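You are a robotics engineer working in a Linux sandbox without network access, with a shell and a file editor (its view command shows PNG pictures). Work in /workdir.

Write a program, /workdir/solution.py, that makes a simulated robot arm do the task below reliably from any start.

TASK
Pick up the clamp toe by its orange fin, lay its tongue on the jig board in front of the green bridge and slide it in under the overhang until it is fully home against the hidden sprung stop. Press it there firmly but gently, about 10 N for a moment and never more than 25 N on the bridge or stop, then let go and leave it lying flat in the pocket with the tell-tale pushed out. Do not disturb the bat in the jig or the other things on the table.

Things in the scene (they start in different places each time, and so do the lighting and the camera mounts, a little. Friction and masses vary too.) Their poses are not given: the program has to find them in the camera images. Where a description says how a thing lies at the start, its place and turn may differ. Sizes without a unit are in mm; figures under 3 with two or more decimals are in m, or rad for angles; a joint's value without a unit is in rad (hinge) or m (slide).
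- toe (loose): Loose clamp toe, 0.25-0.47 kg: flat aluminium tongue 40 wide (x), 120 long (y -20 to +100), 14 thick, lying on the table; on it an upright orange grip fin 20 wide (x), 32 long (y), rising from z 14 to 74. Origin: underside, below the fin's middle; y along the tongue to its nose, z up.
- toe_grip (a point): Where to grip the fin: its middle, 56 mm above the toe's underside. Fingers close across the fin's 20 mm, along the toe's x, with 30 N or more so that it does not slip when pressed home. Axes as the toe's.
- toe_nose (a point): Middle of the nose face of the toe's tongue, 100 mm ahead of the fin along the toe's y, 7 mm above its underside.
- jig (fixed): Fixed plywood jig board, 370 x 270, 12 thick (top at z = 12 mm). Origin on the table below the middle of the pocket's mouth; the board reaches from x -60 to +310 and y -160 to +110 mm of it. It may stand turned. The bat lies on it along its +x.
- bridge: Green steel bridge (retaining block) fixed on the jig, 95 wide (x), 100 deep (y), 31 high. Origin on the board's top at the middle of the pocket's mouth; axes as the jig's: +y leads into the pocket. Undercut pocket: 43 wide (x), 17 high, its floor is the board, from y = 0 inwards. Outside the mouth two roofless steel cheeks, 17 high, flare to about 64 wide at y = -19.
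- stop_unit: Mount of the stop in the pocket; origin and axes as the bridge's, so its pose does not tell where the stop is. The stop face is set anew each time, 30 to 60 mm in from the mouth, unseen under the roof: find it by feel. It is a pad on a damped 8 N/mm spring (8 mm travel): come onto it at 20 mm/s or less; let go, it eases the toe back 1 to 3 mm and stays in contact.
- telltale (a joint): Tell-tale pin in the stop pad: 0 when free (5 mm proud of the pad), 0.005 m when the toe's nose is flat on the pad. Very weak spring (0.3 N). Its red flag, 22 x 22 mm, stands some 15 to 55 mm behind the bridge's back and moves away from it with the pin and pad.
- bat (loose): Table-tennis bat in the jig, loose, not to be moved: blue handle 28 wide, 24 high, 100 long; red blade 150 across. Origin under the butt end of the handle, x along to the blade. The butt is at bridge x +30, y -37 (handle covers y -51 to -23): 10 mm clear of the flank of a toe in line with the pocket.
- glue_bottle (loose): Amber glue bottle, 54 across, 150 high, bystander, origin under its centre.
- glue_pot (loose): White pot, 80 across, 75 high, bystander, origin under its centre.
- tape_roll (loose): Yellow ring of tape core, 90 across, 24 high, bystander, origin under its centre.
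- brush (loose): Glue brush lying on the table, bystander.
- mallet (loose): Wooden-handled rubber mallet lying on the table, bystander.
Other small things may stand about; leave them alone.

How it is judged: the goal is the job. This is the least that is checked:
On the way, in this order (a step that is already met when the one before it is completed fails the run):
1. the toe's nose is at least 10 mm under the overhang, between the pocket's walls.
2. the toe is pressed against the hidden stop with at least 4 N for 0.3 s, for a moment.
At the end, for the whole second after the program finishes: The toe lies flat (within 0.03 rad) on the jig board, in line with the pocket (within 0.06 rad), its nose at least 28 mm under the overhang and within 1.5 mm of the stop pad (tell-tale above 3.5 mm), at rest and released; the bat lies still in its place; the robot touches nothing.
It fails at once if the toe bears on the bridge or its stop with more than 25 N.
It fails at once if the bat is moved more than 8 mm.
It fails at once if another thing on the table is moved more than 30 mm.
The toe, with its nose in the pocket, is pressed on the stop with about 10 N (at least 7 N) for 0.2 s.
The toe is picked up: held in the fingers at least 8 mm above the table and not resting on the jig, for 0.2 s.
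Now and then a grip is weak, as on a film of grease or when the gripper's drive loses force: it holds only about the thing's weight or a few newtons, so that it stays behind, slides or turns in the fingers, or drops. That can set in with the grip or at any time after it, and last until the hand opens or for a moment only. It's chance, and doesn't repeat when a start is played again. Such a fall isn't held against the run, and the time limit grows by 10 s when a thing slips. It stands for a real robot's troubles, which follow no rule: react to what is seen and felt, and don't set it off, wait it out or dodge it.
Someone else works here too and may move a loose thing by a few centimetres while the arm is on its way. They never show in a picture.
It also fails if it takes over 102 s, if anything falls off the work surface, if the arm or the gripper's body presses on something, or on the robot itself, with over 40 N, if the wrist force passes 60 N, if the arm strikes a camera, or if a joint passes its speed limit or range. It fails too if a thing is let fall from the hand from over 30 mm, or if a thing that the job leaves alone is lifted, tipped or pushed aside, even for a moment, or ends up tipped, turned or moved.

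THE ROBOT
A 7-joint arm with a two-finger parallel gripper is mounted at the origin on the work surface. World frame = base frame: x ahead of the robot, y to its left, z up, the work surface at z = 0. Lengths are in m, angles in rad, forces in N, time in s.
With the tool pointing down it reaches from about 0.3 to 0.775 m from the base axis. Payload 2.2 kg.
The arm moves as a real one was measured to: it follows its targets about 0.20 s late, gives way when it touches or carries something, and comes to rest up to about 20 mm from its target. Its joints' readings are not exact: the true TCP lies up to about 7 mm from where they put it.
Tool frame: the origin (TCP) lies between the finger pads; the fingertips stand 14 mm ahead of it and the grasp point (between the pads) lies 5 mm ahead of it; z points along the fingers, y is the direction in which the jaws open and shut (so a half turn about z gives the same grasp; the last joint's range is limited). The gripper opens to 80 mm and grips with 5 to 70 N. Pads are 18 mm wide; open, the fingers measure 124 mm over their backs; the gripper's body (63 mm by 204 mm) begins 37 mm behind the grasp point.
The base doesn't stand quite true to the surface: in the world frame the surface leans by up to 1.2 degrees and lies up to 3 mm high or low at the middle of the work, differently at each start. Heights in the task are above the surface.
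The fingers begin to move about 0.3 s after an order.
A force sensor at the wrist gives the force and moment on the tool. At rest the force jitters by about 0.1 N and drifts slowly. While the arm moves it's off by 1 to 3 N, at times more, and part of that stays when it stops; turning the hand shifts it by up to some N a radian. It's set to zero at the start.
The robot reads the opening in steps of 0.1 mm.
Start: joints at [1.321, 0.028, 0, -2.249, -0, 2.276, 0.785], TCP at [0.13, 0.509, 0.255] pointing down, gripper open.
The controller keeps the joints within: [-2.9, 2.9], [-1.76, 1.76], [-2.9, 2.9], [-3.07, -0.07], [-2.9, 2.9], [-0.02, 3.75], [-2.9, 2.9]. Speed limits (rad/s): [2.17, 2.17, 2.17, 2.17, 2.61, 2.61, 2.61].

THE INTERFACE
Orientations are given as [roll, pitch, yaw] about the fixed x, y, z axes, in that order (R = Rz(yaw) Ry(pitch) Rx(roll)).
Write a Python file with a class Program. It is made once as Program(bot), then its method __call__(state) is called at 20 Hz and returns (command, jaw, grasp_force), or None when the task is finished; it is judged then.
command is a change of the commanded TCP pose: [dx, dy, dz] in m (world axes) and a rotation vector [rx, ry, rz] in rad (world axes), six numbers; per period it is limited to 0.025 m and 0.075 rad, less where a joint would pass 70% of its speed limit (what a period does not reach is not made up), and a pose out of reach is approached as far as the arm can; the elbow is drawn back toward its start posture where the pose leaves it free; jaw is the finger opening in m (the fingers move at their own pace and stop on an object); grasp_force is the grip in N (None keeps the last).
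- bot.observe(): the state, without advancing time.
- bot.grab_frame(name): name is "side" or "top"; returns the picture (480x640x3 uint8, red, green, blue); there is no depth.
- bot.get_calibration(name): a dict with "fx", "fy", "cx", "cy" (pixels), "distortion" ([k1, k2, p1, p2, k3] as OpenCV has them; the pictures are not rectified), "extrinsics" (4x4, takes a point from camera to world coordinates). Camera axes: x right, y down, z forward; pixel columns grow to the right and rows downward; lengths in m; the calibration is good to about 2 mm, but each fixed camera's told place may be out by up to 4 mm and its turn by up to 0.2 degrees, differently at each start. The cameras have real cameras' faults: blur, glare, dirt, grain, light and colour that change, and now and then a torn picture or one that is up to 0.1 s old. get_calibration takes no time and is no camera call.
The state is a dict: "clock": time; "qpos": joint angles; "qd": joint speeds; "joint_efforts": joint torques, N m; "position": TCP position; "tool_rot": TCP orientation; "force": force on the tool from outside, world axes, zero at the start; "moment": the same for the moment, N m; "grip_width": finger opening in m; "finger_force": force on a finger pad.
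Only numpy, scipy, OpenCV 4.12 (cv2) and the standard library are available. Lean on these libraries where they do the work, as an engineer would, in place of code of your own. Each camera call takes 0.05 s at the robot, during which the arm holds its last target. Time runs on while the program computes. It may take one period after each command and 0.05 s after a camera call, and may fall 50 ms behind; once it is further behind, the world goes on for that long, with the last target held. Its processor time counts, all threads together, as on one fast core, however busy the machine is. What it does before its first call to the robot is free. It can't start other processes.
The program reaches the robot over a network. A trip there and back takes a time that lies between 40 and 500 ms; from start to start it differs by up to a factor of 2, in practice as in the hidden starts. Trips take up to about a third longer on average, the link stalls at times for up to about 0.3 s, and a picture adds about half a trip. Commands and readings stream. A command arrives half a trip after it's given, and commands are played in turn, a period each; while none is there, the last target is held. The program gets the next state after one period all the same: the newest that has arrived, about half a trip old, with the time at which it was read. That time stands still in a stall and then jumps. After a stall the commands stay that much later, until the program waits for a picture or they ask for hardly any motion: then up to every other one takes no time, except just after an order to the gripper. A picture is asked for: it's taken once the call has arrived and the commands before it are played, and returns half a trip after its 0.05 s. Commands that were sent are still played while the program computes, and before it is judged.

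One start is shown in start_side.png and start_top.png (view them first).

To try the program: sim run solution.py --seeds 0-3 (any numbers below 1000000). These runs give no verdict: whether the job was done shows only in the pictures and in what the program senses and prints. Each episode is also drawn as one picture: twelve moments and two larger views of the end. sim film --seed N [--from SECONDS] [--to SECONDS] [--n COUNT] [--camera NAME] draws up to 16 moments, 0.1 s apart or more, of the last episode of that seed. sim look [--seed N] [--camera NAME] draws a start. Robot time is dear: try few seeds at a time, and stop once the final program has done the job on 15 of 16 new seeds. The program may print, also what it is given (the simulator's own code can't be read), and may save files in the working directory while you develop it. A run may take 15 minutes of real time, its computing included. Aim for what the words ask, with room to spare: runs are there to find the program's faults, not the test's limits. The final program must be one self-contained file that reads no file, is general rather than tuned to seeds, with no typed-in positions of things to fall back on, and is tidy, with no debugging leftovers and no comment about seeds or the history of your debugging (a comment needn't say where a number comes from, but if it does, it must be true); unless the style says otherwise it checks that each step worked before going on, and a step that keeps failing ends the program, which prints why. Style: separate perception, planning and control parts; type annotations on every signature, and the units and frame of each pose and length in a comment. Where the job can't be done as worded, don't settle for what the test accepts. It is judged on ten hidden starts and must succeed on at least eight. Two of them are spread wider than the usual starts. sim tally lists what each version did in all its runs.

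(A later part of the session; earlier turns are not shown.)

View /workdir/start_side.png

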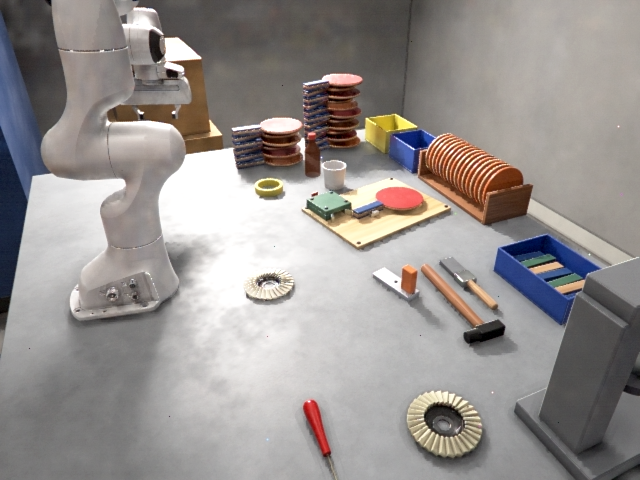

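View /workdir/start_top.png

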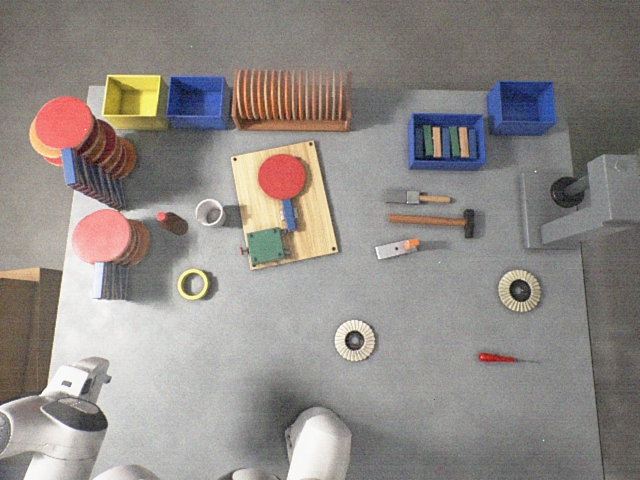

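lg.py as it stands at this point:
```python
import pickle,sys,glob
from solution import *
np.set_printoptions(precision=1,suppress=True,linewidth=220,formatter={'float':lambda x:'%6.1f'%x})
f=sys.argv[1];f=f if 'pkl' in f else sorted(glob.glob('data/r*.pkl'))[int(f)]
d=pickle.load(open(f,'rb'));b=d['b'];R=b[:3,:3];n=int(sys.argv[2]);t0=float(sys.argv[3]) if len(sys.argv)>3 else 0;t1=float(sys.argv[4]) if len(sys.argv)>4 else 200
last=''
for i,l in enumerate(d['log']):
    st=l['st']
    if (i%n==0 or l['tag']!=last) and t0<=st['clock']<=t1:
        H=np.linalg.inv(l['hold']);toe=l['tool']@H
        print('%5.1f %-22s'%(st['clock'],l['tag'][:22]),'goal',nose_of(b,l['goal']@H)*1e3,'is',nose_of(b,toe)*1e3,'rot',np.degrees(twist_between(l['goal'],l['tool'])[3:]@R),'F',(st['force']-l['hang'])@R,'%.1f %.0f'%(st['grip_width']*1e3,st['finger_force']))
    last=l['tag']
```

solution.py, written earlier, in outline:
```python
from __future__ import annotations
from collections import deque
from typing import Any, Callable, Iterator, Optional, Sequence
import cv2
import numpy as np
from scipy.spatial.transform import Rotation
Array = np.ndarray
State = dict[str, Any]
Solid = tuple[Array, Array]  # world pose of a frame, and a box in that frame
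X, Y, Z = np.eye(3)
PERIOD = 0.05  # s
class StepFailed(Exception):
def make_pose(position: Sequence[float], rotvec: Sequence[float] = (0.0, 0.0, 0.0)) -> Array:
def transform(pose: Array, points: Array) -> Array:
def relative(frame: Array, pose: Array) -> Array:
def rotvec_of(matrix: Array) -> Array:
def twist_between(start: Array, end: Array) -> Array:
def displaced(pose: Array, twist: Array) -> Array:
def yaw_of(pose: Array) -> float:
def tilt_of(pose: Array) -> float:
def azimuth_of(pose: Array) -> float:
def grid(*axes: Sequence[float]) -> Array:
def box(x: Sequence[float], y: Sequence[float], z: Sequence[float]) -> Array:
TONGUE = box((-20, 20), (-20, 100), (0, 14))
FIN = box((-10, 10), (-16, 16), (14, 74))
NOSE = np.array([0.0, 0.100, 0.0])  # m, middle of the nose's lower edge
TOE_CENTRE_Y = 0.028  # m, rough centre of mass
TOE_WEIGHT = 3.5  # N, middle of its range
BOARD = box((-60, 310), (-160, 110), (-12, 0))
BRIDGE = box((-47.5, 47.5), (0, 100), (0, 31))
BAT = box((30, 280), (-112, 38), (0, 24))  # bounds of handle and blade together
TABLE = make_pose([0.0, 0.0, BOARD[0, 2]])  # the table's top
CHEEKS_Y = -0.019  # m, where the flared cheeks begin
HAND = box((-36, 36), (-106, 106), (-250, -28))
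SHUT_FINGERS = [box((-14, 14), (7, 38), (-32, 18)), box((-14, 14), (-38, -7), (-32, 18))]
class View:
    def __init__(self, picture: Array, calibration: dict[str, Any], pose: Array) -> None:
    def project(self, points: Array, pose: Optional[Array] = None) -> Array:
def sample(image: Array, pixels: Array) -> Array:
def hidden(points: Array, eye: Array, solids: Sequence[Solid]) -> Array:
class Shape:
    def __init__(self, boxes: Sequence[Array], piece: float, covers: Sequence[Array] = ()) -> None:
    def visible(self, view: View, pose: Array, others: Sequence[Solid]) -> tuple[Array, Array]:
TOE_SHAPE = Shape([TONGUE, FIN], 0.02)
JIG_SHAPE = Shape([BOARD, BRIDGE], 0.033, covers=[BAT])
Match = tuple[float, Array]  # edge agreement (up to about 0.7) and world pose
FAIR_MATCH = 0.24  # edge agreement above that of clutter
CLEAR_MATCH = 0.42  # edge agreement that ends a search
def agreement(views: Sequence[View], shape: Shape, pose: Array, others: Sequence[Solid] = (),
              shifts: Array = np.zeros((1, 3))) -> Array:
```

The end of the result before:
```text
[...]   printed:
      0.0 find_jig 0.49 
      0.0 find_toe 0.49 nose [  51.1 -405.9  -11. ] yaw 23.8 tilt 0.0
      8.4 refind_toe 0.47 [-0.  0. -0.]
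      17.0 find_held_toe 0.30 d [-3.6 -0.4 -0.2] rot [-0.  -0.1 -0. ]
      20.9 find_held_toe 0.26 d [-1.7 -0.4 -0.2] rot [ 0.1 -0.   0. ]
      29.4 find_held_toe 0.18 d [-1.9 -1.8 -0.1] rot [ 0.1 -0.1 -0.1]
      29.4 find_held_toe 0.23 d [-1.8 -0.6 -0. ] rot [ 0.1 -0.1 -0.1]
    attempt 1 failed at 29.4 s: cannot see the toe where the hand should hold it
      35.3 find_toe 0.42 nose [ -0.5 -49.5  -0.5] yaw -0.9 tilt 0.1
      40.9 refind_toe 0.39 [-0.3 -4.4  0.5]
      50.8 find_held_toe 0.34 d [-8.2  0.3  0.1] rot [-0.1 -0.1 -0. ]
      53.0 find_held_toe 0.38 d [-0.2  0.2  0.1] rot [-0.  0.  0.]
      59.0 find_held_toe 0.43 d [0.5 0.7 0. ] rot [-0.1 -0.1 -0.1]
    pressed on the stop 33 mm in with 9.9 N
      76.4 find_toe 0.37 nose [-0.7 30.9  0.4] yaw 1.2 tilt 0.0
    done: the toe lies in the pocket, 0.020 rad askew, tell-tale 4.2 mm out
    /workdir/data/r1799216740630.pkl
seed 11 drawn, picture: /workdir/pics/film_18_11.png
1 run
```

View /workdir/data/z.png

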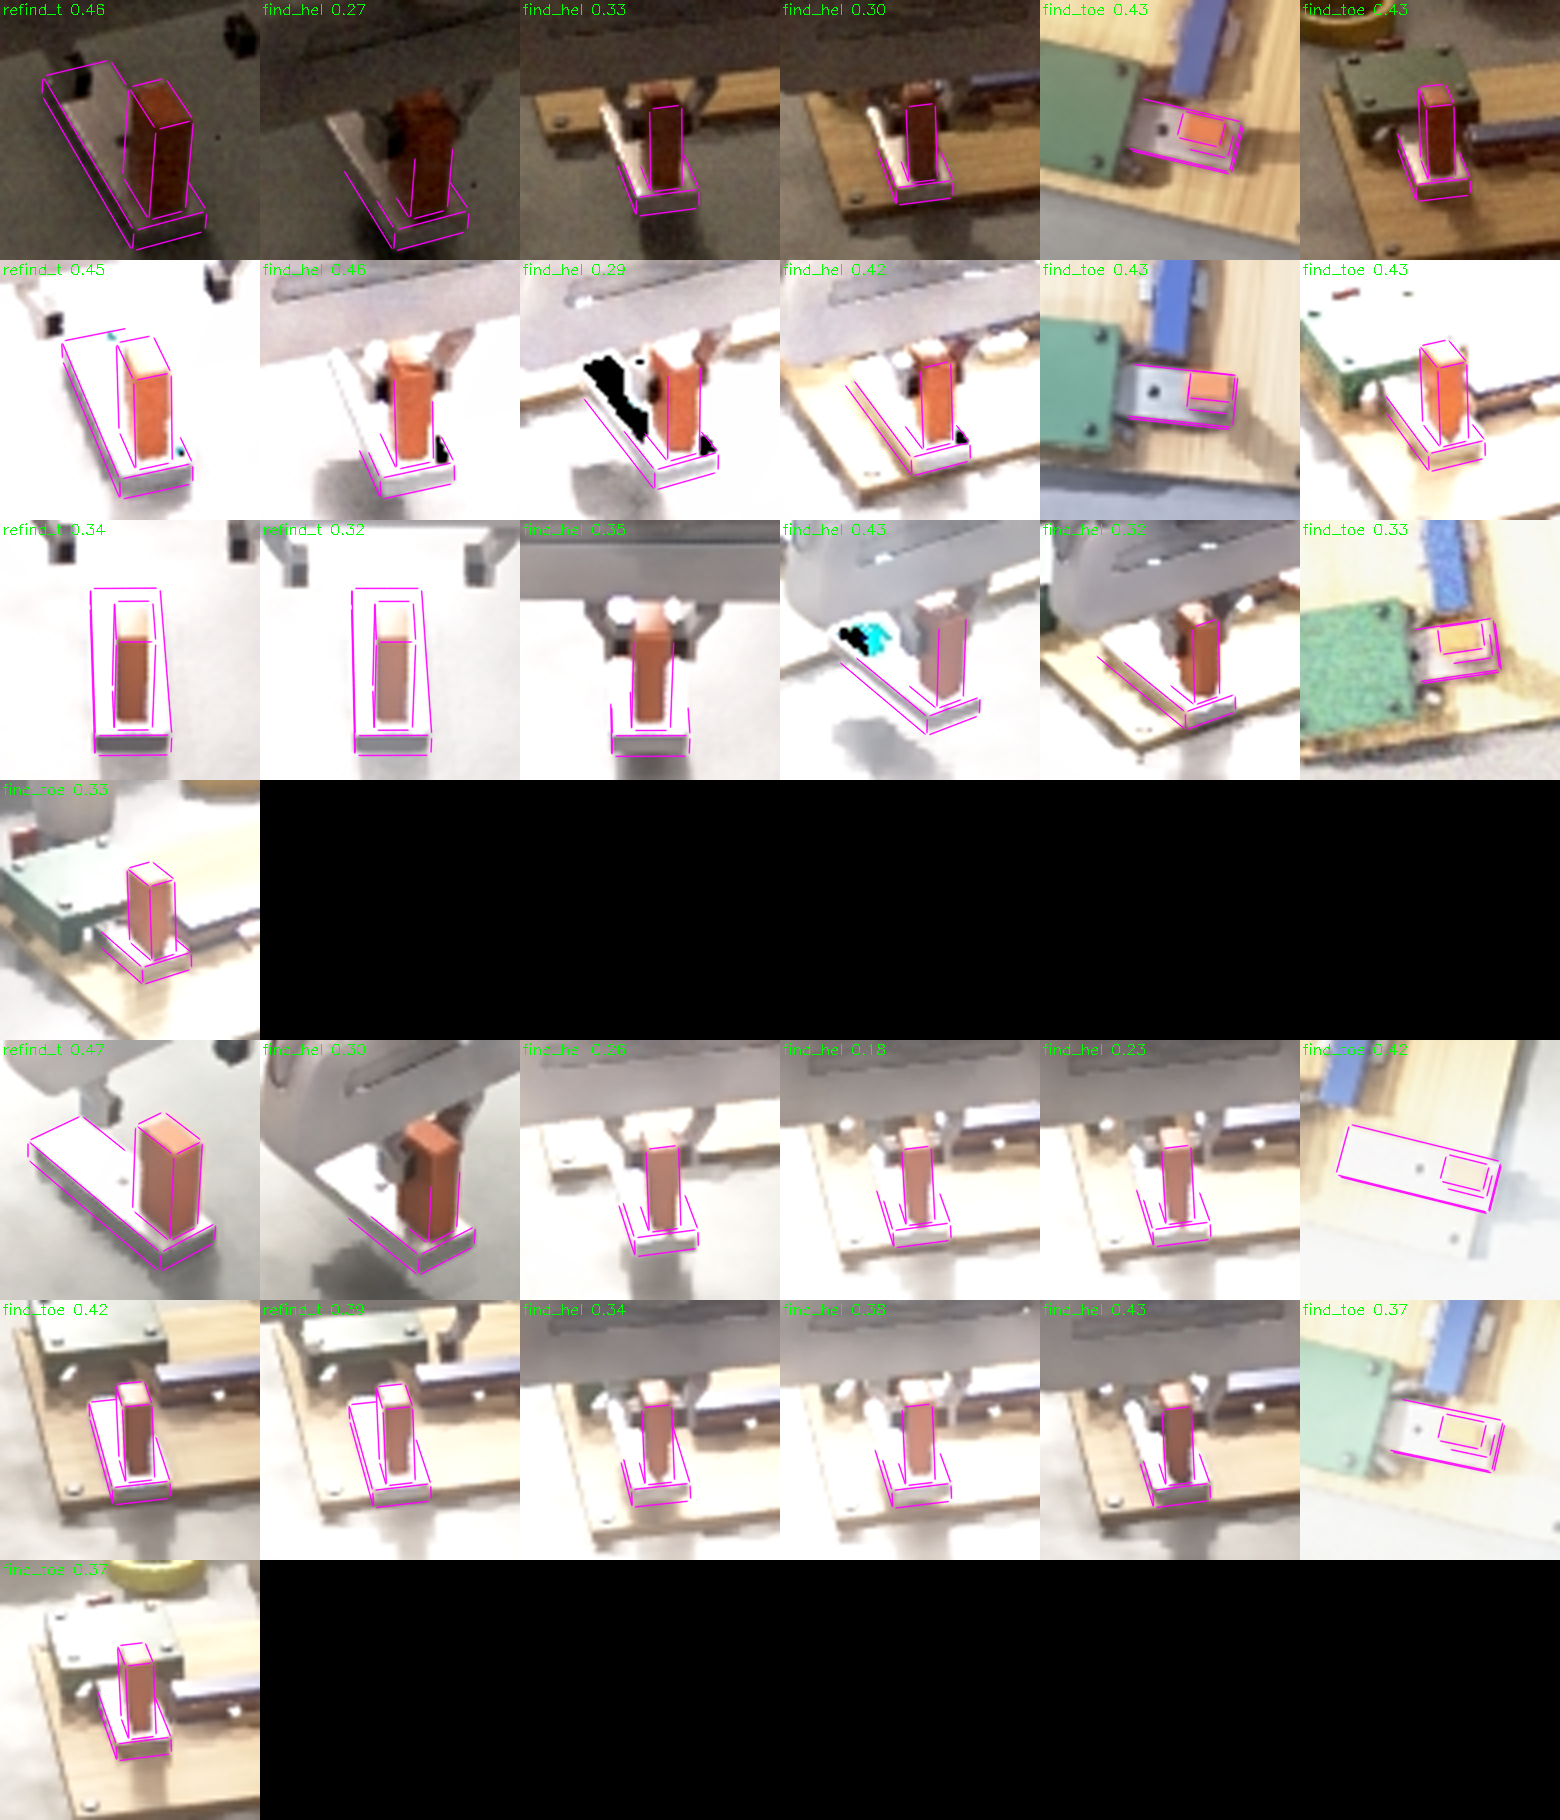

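```bash
cd /workdir; cat > t3.py <<'E'
import pickle,sys,glob
from solution import *
np.set_printoptions(precision=1,suppress=True,linewidth=220)
for f in sorted(glob.glob('data/r*.pkl')):
    d=pickle.load(open(f,'rb'));b=d['b'];print(f,b[:3,3]*1e3,np.degrees(yaw_of(b)))
    V=lambda i:View(d['pics'][i][1],d['cal'][d['pics'][i][0]],d['cams'][d['pics'][i][0]])
    for name,n,(sc,pose),a in d['fits'][1:]:
        o=[(b,BRIDGE)];S=V(n-1)
        if name=='find_held_toe': o+=[(a[2],x) for x in [HAND]+SHUT_FINGERS]
        r=fit_pose([S],TOE_SHAPE,pose,(.02,.02,.0001,.002,.002,.01),o)
        s=''
        if name=='find_toe':
            r2=fit_pose([V(n-2)],TOE_SHAPE,pose,(.02,.02,.0001,.002,.002,.05),o);s='top %s'%(relative(pose,r2[1])[:3,3]*1e3)
        print('  ',name,nose_of(b,pose)*1e3,'side free',relative(pose,r[1])[:3,3]*1e3,'%.2f %.2f'%(sc,r[0]),s)
    L=[l for l in d['log'] if l['tag']=='slide_home'];R=b[:3,:3]
    N=np.array([nose_of(b,l['tool']@np.linalg.inv(l['hold']))*1e3 for l in L]);F=np.array([(l['st']['force']-l['hang'])@R for l in L])
    k=N[:,1]>5;i=np.argmax(k&(F[:,1]<-4.5));print('   in pocket',N[i],'max',N[N[:,1].argmax()],'Fx',F[k,0].min().round(1),F[k,0].max().round(1),'Fz',F[:,2].min().round(1),F[:,2].max().round(1),'last',F[-1])
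E
python3 t3.py; python3 lg.py -1 6 29 52
```

```text
data/r1799216356006.pkl [548.6  90.3   9.2] 12.924161356596652
   find_toe [-149.  -423.3  -11.3] side free [ 0.1 -0.1 -0. ] 0.59 0.56 top [-0.3  0.1 -0. ]
   refind_toe [-149.  -423.3  -11.3] side free [ 0.3  0.4 -0. ] 0.51 0.49 
   find_held_toe [-148.1 -423.3   20.2] side free [ 0.1  0.3 -0. ] 0.41 0.41 
   find_held_toe [  -2.6 -182.4   21.8] side free [ 0.2  0.1 -0. ] 0.35 0.35 
   find_held_toe [ -4.9 -42.2   0. ] side free [-0.   0.1 -0. ] 0.36 0.36 
   find_toe [ 2.6 42.6  0. ] side free [-0.   0.8 -0. ] 0.34 0.30 top [ 0.6 -0.1  0. ]
   in pocket [ 2.1 48.4  0.9] max [ 1.9 50.3  2.1] Fx -0.3 1.8 Fz 2.2 6.2 last [  1.8 -10.6   2.2]
data/r1799216532605.pkl [506.1 193.9  10.6] -12.200647752793348
   find_toe [  50.2 -515.   -12.4] side free [ 0.3 -0.4 -0. ] 0.59 0.55 top [-1.1  0.6 -0. ]
   refind_toe [  50.2 -515.   -12.4] side free [ 0.4 -0.3 -0. ] 0.46 0.42 
   find_held_toe [  49.7 -516.2   20.8] side free [ 0.2  0.5 -0. ] 0.27 0.25 
   find_held_toe [  -6.6 -186.1   22.4] side free [-0.7 -0.2 -0. ] 0.33 0.33 
   find_held_toe [ -1.6 -44.   -0. ] side free [-0.3 -1.2 -0. ] 0.30 0.32 
   find_toe [ 1.7 36.4 -1.2] side free [ 0.1 -0.4  0. ] 0.43 0.37 top [-0.4  0.5 -0. ]
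   in pocket [-0.2 39.1  0.1] max [-0.1 40.3  0.9] Fx -1.1 0.6 Fz 2.9 7.8 last [-0.  -4.4  3.2]
data/r1799216607355.pkl [508.   45.5  11. ] -6.278945723260401
   find_toe [ -82.6 -260.2  -13.8] side free [ 0.  -0.2 -0. ] 0.53 0.41 top [-0.1  0.2 -0. ]
   refind_toe [ -82.6 -260.2  -13.8] side free [-0.4  0.1 -0. ] 0.45 0.45 
   find_held_toe [ -85.7 -257.5   20.3] side free [ 0.3  0.9 -0. ] 0.46 0.44 
   find_held_toe [  -1.2 -181.6   20.5] side free [ 0.6  1.1 -0. ] 0.29 0.27 
   find_held_toe [ -4.3 -42.4   0. ] side free [-0.3 -0.5 -0. ] 0.42 0.41 
   find_toe [ 0.7 28.  -0.2] side free [ 0.  -0.3  0. ] 0.43 0.34 top [-0.1  0.1 -0. ]
   in pocket [-1.9 35.9  0.4] max [-1.7 37.7  1.7] Fx -1.9 0.6 Fz 2.9 7.4 last [ 0.2 -4.7  3. ]
data/r1799216673154.pkl [469.5 184.3  11.9] 7.806326870296548
   find_toe [ -66.6 -381.5  -11.6] side free [0.1 0.1 0. ] 0.45 0.35 top [-0.1 -0.1 -0. ]
   refind_toe [ -85.4 -390.   -12. ] side free [-0.  0. -0.] 0.34 0.34 
   refind_toe [ -84.7 -390.4  -12. ] side free [ 0.   0.1 -0. ] 0.32 0.32 
   find_held_toe [ -86.1 -389.    20. ] side free [-0.   0.1 -0. ] 0.35 0.35 
   find_held_toe [  -2.7 -182.5   21. ] side free [-0.1  0.  -0. ] 0.43 0.43 
   find_held_toe [ -5.9 -44.6  -0.3] side free [-0.4 -0.5  0. ] 0.32 0.35 
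   find_toe [ 3.1 55.  -0.2] side free [-0.3 -0.1  0. ] 0.33 0.25 top [0.2 3.  0. ]
   in pocket [-0.8 62.  -0.6] max [-0.7 64.3  1.2] Fx -2.2 1.3 Fz 1.2 8.7 last [ 0.5 -6.4  4. ]
data/r1799216740630.pkl [477.5 207.7  11.4] -13.46114621929298
   find_toe [  51.1 -405.9  -11. ] side free [ 0.1 -0.1  0. ] 0.49 0.46 top [ 0.1  0.  -0. ]
   refind_toe [  51.1 -405.9  -11. ] side free [ 0.2 -0.2 -0. ] 0.47 0.46 
   find_held_toe [  50.7 -408.1   21.8] side free [-0.1 -0.2 -0. ] 0.30 0.32 
   find_held_toe [  -5.  -187.7   22.8] side free [-0.7 -3.2 -0. ] 0.26 0.29 
   find_held_toe [ -0.9 -45.1   0. ] side free [-1.2 -8.6 -0. ] 0.18 0.23 
   find_held_toe [ -0.8 -44.    0. ] side free [-1.3 -9.5 -0. ] 0.23 0.24 
   find_toe [ -0.5 -49.5  -0.5] side free [ 0.  -1.2  0. ] 0.42 0.50 top [-0.6  0.1  0. ]
   refind_toe [ -1.2 -53.9  -0. ] side free [0.  0.1 0. ] 0.39 0.39 
   find_held_toe [ -8.  -52.9  23.7] side free [-0.6  0.4 -0. ] 0.34 0.34 
   find_held_toe [ -2.2 -72.4  23.2] side free [-0.1  0.2  0. ] 0.38 0.38 
   find_held_toe [ -0.4 -39.3  -0.1] side free [0.2 0.5 0. ] 0.43 0.43 
   find_toe [-0.7 30.9  0.4] side free [ 0.7 -0.1  0. ] 0.37 0.37 top [-0.8  0.8  0. ]
   in pocket [ 1.  31.7 -0. ] max [ 1.  33.4  1.3] Fx -1.0 0.6 Fz 2.3 9.0 last [ 0.6 -4.   2.4]
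 29.0 lay_down/touch_down/wa goal [  -2.0  -42.0   -0.4] is [   0.9  -43.4   -0.4] rot [  -0.0   -0.7   -0.0] F [  -1.6   -1.3    5.4] 19.7 59
 29.1 lay_down/touch_down/wa goal [  -2.0  -42.0   -0.4] is [   0.9  -43.4   -0.4] rot [  -0.0   -0.7   -0.0] F [  -1.7   -1.4    5.3] 19.7 59
 29.4 let_go/until           goal [  -2.0  -42.0   -0.0] is [   0.9  -43.3   -0.0] rot [  -0.0   -0.7    0.0] F [  -1.6   -1.3    5.2] 19.7 59
 31.0 let_go/until           goal [  -2.0  -42.0   -0.0] is [   0.3  -43.2    0.2] rot [   0.1   -0.4   -0.4] F [   0.6    0.7    3.5] 19.7 59
 31.3 let_go/until           goal [  -2.0  -42.0   -0.0] is [   0.3  -43.2    0.2] rot [   0.1   -0.4   -0.4] F [   0.7    0.7    3.6] 19.7 59
 31.5 let_go/until           goal [  -2.0  -42.0   -0.0] is [   0.3  -43.2    0.2] rot [   0.1   -0.4   -0.4] F [   0.5    0.7    3.5] 19.7 59
 31.9 let_go/until           goal [  -2.0  -42.0   -0.0] is [  -2.3  -44.2   -0.9] rot [  -0.1    0.1   -0.3] F [  -0.2   -0.3    2.7] 30.6 0
 32.0 let_go/move            goal [  -2.0  -42.0    0.6] is [  -2.9  -44.5   -1.2] rot [  -0.2    0.3   -0.2] F [   0.1   -0.1    2.6] 39.6 0
 32.2 let_go/move            goal [  -2.0  -42.3   12.9] is [  -3.5  -44.4   -1.4] rot [  -0.2    0.3   -0.1] F [  -0.1   -0.3    2.6] 59.6 0
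 32.5 let_go/move            goal [  -2.0  -43.2   50.5] is [  -3.9  -44.1   -1.4] rot [  -0.1    0.3    0.0] F [  -0.1   -0.3    2.6] 79.7 0
 32.8 let_go/move            goal [  -2.0  -44.1   91.7] is [  -3.9  -43.7   -0.2] rot [  -0.1    0.2    0.1] F [  -0.2    0.1    2.1] 80.0 0
 33.1 let_go/move            goal [  -2.0  -44.7  114.8] is [  -1.5  -44.2   26.2] rot [  -0.2    0.3    0.1] F [  -1.1   -0.6    2.7] 80.0 0
 33.2 move                   goal [  -2.2  -43.8  115.8] is [  -0.8  -44.3   35.2] rot [  -0.2    0.3    0.0] F [   0.5    0.4    2.4] 80.0 0
 33.4 move                   goal [  -7.6  -24.6  124.6] is [   0.1  -45.3   67.4] rot [  -0.4    0.2   -0.0] F [  -0.3    1.2    2.5] 80.0 0
 33.7 move                   goal [ -33.4   40.9  148.2] is [  -1.6  -47.4  104.9] rot [  -0.5    0.0   -0.0] F [  -0.4    0.3    1.9] 80.0 0
 34.0 move                   goal [ -89.4  128.9  167.8] is [  -4.6  -41.3  117.1] rot [  -0.5   -0.1    0.3] F [   0.3   -0.6    2.4] 80.0 0
 34.3 move                   goal [-176.4  212.4  177.1] is [ -17.5    4.9  132.1] rot [  -0.5    0.0    0.6] F [   0.1   -0.9    2.6] 80.0 0
 34.6 move                   goal [-278.2  270.7  180.1] is [ -60.1   84.8  155.2] rot [  -0.3   -0.2    0.9] F [  -0.8   -0.4    2.9] 80.0 0
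 34.9 move                   goal [-366.2  298.9  181.1] is [-139.4  176.4  174.6] rot [   0.0   -0.7    1.0] F [   1.3   -0.5    2.3] 80.0 0
 35.2 move                   goal [-409.7  306.7  181.6] is [-237.3  247.0  182.7] rot [   1.0   -1.1    0.7] F [  -1.9    1.9    0.9] 80.0 0
 35.3 grip/move              goal [-409.7  306.7  181.6] is [-271.7  263.9  183.2] rot [   1.2   -0.9    0.6] F [   0.5   -0.4    2.6] 80.0 0
 37.7 grip/move              goal [-386.8  302.9  181.4] is [-412.4  302.4  183.5] rot [   1.2    0.1   -0.3] F [  -0.3   -0.0    2.2] 80.0 0
 38.0 grip/move              goal [-309.7  282.0  180.7] is [-412.4  302.4  183.5] rot [   1.2    0.1   -0.3] F [  -0.4    0.1    2.3] 80.0 0
 38.3 grip/move              goal [-208.6  232.4  177.8] is [-401.8  302.0  183.2] rot [   1.0    0.2   -0.5] F [  -0.7    0.6    2.3] 80.0 0
 38.6 grip/move              goal [-114.6  153.8  165.4] is [-346.7  296.5  181.9] rot [   0.8    0.3   -0.5] F [   0.2    1.1    2.1] 80.0 0
 38.9 grip/move              goal [ -49.2   63.1  132.6] is [-240.7  261.3  175.5] rot [   0.0    0.3   -0.6] F [   1.6    1.6    2.8] 80.0 0
 39.2 grip/move              goal [ -16.0  -13.3   83.1] is [-138.1  189.6  168.6] rot [  -0.7    0.9   -0.9] F [   1.4   -0.5    4.0] 80.0 0
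 39.5 grip/move              goal [  -5.7  -50.4   49.6] is [ -73.3  115.4  152.6] rot [  -0.3    1.2   -0.9] F [   1.8    2.0    2.8] 80.0 0
 39.6 grip/settle/until      goal [  -5.5  -51.2   48.7] is [ -52.9   82.3  142.2] rot [  -0.1    1.2   -0.9] F [   1.4    0.6    5.4] 80.0 0
 39.8 grip/settle/until      goal [  -5.5  -51.2   48.7] is [ -25.9   22.0  117.0] rot [   0.3    0.8   -0.8] F [   1.3    1.0    1.7] 80.0 0
 40.1 grip/settle/until      goal [  -5.5  -51.2   48.7] is [  -9.7  -39.2   70.6] rot [  -0.3   -0.0   -0.0] F [  -0.1   -0.5    1.7] 80.0 0
 40.4 grip/settle/until      goal [  -5.5  -51.2   48.7] is [  -6.5  -56.9   46.3] rot [  -0.9    0.1    0.2] F [  -0.2   -0.4    1.9] 80.0 0
 40.7 grip/settle/until      goal [  -5.5  -51.2   48.7] is [  -7.7  -54.8   45.8] rot [  -0.9    0.1    0.5] F [  -0.2    0.1    2.6] 80.0 0
 40.9 grip/move              goal [  -5.5  -51.3   48.5] is [  -7.7  -54.8   45.8] rot [  -0.8    0.2    0.4] F [   0.0   -0.2    2.7] 80.0 0
 41.9 grip/move              goal [  -5.6  -51.4   46.7] is [  -8.5  -51.9   46.2] rot [  -0.3    0.3    0.3] F [  -0.2   -0.1    2.5] 80.0 0
 42.2 grip/move              goal [  -5.8  -52.5   34.1] is [  -8.5  -51.9   46.2] rot [  -0.3    0.3    0.2] F [  -0.3   -0.1    2.6] 80.0 0
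 42.5 grip/move              goal [  -6.2  -54.0   16.6] is [  -8.5  -51.6   46.3] rot [  -0.3    0.3    0.2] F [  -0.0    0.2    2.4] 80.0 0
 42.7 grip/move              goal [  -6.5  -55.2    2.6] is [  -7.9  -50.5   43.0] rot [  -0.1    0.1   -0.0] F [  -0.4    0.1    2.5] 80.0 0
 43.0 grip/settle/until      goal [  -6.6  -55.5   -0.8] is [  -8.1  -51.3   30.1] rot [  -0.1    0.1   -0.1] F [  -1.0   -0.6    2.9] 80.0 0
 43.0 grip/settle/until      goal [  -6.6  -55.5   -0.8] is [  -8.2  -51.6   27.1] rot [  -0.0    0.1   -0.1] F [  -0.9   -0.2    2.8] 80.0 0
 43.3 grip/settle/until      goal [  -6.6  -55.5   -0.8] is [  -9.6  -53.5   10.9] rot [  -0.0    0.2   -0.1] F [  -0.3    0.1    2.9] 80.0 0
 43.7 grip/settle/until      goal [  -6.6  -55.5   -0.8] is [ -10.8  -55.1   -0.3] rot [  -0.1    0.2   -0.1] F [  -0.6   -0.4    2.1] 80.0 0
 43.9 grip/settle/until      goal [  -6.6  -55.5   -0.8] is [ -10.0  -54.7   -0.8] rot [   0.0    0.2   -0.1] F [  -0.3   -0.1    2.7] 80.0 0
 44.3 grip/settle/until      goal [  -6.6  -55.5   -0.8] is [  -8.9  -54.2   -0.1] rot [   0.1    0.2   -0.2] F [  -0.3   -0.1    2.8] 80.0 0
 44.6 grip/settle/until      goal [  -6.6  -55.5   -0.8] is [  -6.9  -53.6    0.3] rot [   0.2    0.1   -0.2] F [  -0.4   -0.1    2.8] 80.0 0
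 44.9 grip/settle/until      goal [  -6.6  -55.5   -0.8] is [  -4.9  -53.0    0.2] rot [   0.3    0.0   -0.3] F [   0.0   -0.3    2.3] 80.0 0
 45.2 grip/settle/until      goal [  -6.6  -55.5   -0.8] is [  -3.5  -52.8    0.1] rot [   0.4   -0.0   -0.4] F [  -0.1   -0.3    2.3] 80.0 0
 45.5 grip/settle/until      goal [  -6.6  -55.5   -0.8] is [  -3.2  -53.1   -0.1] rot [   0.4    0.0   -0.4] F [  -0.2   -0.4    2.1] 80.0 0
 45.7 grip/settle/until      goal [  -6.6  -55.5   -0.8] is [  -3.4  -53.6   -0.2] rot [   0.3   -0.0   -0.2] F [  -0.5   -0.7    2.0] 80.0 0
 46.0 grip/settle/until      goal [  -6.6  -55.5   -0.8] is [  -4.1  -54.1   -0.6] rot [   0.1   -0.1    0.4] F [  -0.1   -0.0    2.0] 80.0 0
 46.4 grip/settle/until      goal [  -6.6  -55.5   -0.8] is [  -4.6  -54.4   -0.7] rot [   0.0   -0.1    0.7] F [  -0.1   -0.2    2.4] 80.0 0
 46.7 grip/settle/until      goal [  -6.6  -55.5   -0.8] is [  -5.3  -54.6   -1.3] rot [  -0.1   -0.1    0.6] F [   0.2   -0.2    2.7] 80.0 0
 47.0 grip/settle/until      goal [  -6.6  -55.5   -0.8] is [  -5.3  -54.7   -1.6] rot [  -0.2   -0.1    0.4] F [  -0.4   -0.2    2.8] 80.0 0
 47.0 grip/until             goal [  -6.6  -55.5   -0.8] is [  -5.2  -54.8   -1.6] rot [  -0.2   -0.1    0.4] F [   0.0   -0.1    3.5] 80.0 0
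 47.3 grip/until             goal [  -6.6  -55.5   -0.8] is [  -5.1  -54.8   -1.4] rot [  -0.2   -0.1    0.1] F [   0.4    0.1    3.6] 80.0 0
 47.5 grip/until             goal [  -6.6  -55.5   -0.8] is [  -5.4  -54.8   -1.2] rot [  -0.2   -0.1   -0.1] F [  -0.2    0.2    3.7] 80.0 0
 47.9 grip/until             goal [  -6.6  -55.5   -0.8] is [  -6.0  -54.3   -1.1] rot [  -0.2   -0.1   -0.2] F [   0.1    0.4    3.3] 80.0 0
 48.1 grip/until             goal [  -6.6  -55.5   -0.8] is [  -6.1  -54.4   -1.0] rot [  -0.1   -0.0   -0.2] F [   0.1    0.2    3.1] 62.7 0
 48.5 grip/until             goal [  -6.6  -55.5   -0.8] is [  -6.0  -54.4   -0.7] rot [  -0.0    0.0   -0.3] F [   0.6    0.1    3.3] 31.0 0
 48.6 grip/wait/until        goal [  -6.6  -55.5   -0.8] is [  -5.8  -54.8   -0.6] rot [   0.0    0.0   -0.4] F [   0.4   -0.0    2.9] 21.9 0
 48.7 grip/wait/until        goal [  -6.6  -55.5   -0.8] is [  -5.8  -54.9   -0.5] rot [   0.1    0.1   -0.4] F [   0.2    0.2    3.3] 20.1 57
 49.0 lift/move              goal [  -1.2  -54.5   -0.2] is [  -0.2  -53.9   -0.0] rot [   0.2    0.0   -0.4] F [   0.3    0.6    2.9] 19.9 18
 49.1 lift/move              goal [  -1.0  -54.4    2.9] is [  -0.2  -53.9    0.0] rot [   0.2    0.0   -0.4] F [   0.3    0.6    3.1] 19.9 18
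 49.4 lift/move              goal [  -0.4  -54.0   18.5] is [  -0.2  -53.9    0.1] rot [   0.1    0.0   -0.1] F [   0.4    0.7    3.2] 19.9 18
 49.5 lift/settle/until      goal [  -0.2  -53.9   22.0] is [  -0.2  -53.9    0.1] rot [   0.0    0.0   -0.0] F [   0.2    0.7    3.3] 19.7 60
 49.6 lift/settle/until      goal [  -0.2  -53.9   22.0] is [  -0.2  -53.9    0.2] rot [   0.1    0.0   -0.0] F [  -0.1    0.6    1.3] 19.7 60
 50.0 lift/settle/until      goal [  -0.2  -53.9   22.0] is [   0.4  -53.7    6.0] rot [   0.1    0.1   -0.1] F [   0.1   -0.1   -0.1] 19.7 60
 50.3 lift/settle/until      goal [  -0.2  -53.9   22.0] is [   2.2  -52.7   21.9] rot [   0.2   -0.0   -0.1] F [   1.0   -0.2    1.0] 19.7 60
 50.5 lift/settle/until      goal [  -0.2  -53.9   22.0] is [   0.9  -53.1   24.2] rot [   0.2   -0.0   -0.1] F [   0.5    0.3    0.7] 19.7 60
 50.8 carry/move             goal [  -8.2  -54.0   22.1] is [  -8.0  -52.9   23.8] rot [   0.2    0.0   -0.1] F [   0.0    0.0    0.1] 19.7 60
 51.7 carry/move             goal [  -6.8  -58.2   22.1] is [  -8.9  -53.2   23.3] rot [   0.2    0.1   -0.3] F [  -0.2    0.1    0.1] 19.7 60
 52.0 carry/move             goal [  -2.0  -72.0   22.0] is [  -8.9  -53.2   23.3] rot [   0.7    0.1   -1.1] F [  -0.2   -0.0    0.3] 19.7 60
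```

```bash
cd /workdir; cat > t4.py <<'E'
import pickle,sys,glob,time
import solution
from solution import *
np.set_printoptions(precision=2,suppress=True,linewidth=220)
def slipped(e):
    g=make_pose(GRIP_HEIGHT*Z)
    return [e@g@make_pose([0,0,-drop],-np.radians(p)*X)@np.linalg.inv(g) for drop in(0,.007,.014,.021,.028,.035) for p in(0,7,14,21) if drop>.01 or p>10]
def held(S,b,e,tool,doubt):
    o=[(b,BRIDGE)]+[(tool,x) for x in [HAND]+SHUT_FINGERS]
    sh=grid(np.arange(-doubt,doubt+1e-4,.0015),np.arange(-.006,.0061,.002),[0])@e[:3,:3].T
    return search([S],TOE_SHAPE,[e],sh,o)[0],search([S],TOE_SHAPE,slipped(e),sh,o)[0]
def bm(plan,points,match,count):
    plan=plan.copy();R=[]
    for _ in range(count):
        row, column = np.unravel_index(plan.argmax(), plan.shape)
        plan[max(row - 4, 0):row + 5, max(column - 4, 0):column + 5] = -np.inf
        R.append(match(points[row,column]))
    k=np.argmax([r[0] for r in R]);far=[r[0] for r in R if np.linalg.norm(r[1][:3,3]-R[k][1][:3,3])>.03]
    near=[i for i,r in enumerate(R) if np.linalg.norm(r[1][:3,3]-R[k][1][:3,3])<.01]
    print('   find_toe ranks',near,'best %.2f false %.2f'%(R[k][0],max(far)));return R[k][1]
solution.best_match=bm
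for f in sorted(glob.glob('data/r*.pkl')):
    d=pickle.load(open(f,'rb'));b=d['b'];print(f)
    V=lambda i:View(d['pics'][i][1],d['cal'][d['pics'][i][0]],d['cams'][d['pics'][i][0]])
    for name,n,(sc,pose),a in d['fits'][1:]:
        S=V(n-1)
        if name=='find_held_toe':
            r=[held(S,b,pose,a[2],.006)]
            g=make_pose(GRIP_HEIGHT*Z)
            for dr,p in((.018,0),(.003,17),(.03,3)):
                e=pose@np.linalg.inv(g@make_pose([0,0,-dr],-np.radians(p)*X)@np.linalg.inv(g));r.append(held(S,b,e,a[2],.006))
            print('   held',np.array(r).ravel())
        if name=='find_toe': find_toe(V(n-2),S,b)
        if name=='refind_toe':
            o=[(b,BRIDGE),(a[2],HAND)];sh=flat_shifts(b,.07,.0025)
            sc=np.array([agreement([S],TOE_SHAPE,pose@make_pose([0,0,0],y*Z),o,sh) for y in np.radians(np.arange(-40,41,4))]).max(0)
            r=np.linalg.norm(sh,axis=1);print('   refind true %.2f false %.2f far %.2f'%(sc[r<.006].max(),sc[r>.012].max(),sc[r>.03].max()))
E
python3 t4.py
```

```text
data/r1799216356006.pkl
   find_toe ranks [0, 1, 8] best 0.54 false 0.27
   refind true 0.53 false 0.28 far 0.24
   held [0.42 0.32 0.31 0.43 0.17 0.4  0.12 0.41]
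   held [0.4  0.38 0.13 0.44 0.21 0.49 0.16 0.5 ]
   held [0.36 0.41 0.22 0.43 0.26 0.43 0.17 0.39]
   find_toe ranks [0, 6, 8] best 0.38 false 0.26
data/r1799216532605.pkl
   find_toe ranks [0, 2] best 0.59 false 0.32
   refind true 0.50 false 0.30 far 0.23
   held [0.32 0.3  0.15 0.35 0.16 0.39 0.1  0.36]
   held [0.4  0.35 0.14 0.4  0.22 0.44 0.15 0.4 ]
   held [ 0.32  0.35  0.13  0.35  0.23  0.39 -0.01  0.34]
   find_toe ranks [1] best 0.41 false 0.33
data/r1799216607355.pkl
   find_toe ranks [0, 1] best 0.51 false 0.27
   refind true 0.45 false 0.35 far 0.29
   held [0.46 0.34 0.24 0.48 0.36 0.46 0.08 0.46]
   held [0.3  0.26 0.27 0.33 0.22 0.35 0.06 0.31]
   held [0.44 0.38 0.16 0.43 0.32 0.43 0.05 0.44]
   find_toe ranks [0, 2] best 0.41 false 0.29
data/r1799216673154.pkl
   find_toe ranks [0, 3] best 0.43 false 0.27
   refind true 0.37 false 0.29 far 0.23
   refind true 0.33 false 0.27 far 0.22
   held [0.38 0.4  0.18 0.5  0.42 0.47 0.01 0.51]
   held [0.45 0.37 0.3  0.47 0.26 0.47 0.06 0.47]
   held [0.36 0.3  0.24 0.38 0.26 0.38 0.04 0.37]
   find_toe ranks [1, 2, 19] best 0.32 false 0.27
data/r1799216740630.pkl
   find_toe ranks [0, 2] best 0.50 false 0.28
   refind true 0.48 false 0.30 far 0.20
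   held [0.36 0.28 0.28 0.42 0.23 0.4  0.15 0.38]
   held [ 0.32  0.36  0.04  0.38  0.2   0.34 -0.02  0.35]
   held [ 0.23  0.4   0.02  0.41  0.22  0.32 -0.02  0.4 ]
   held [ 0.23  0.4   0.03  0.41  0.24  0.32 -0.04  0.41]
   find_toe ranks [5] best 0.39 false 0.28
   refind true 0.39 false 0.34 far 0.27
   held [ 0.34  0.44  0.06  0.44  0.34  0.35 -0.08  0.44]
   held [ 0.38  0.37  0.07  0.38  0.31  0.38 -0.04  0.41]
   held [ 0.43  0.45  0.08  0.45  0.29  0.45 -0.08  0.52]
   find_toe ranks [0, 3] best 0.38 false 0.28
```

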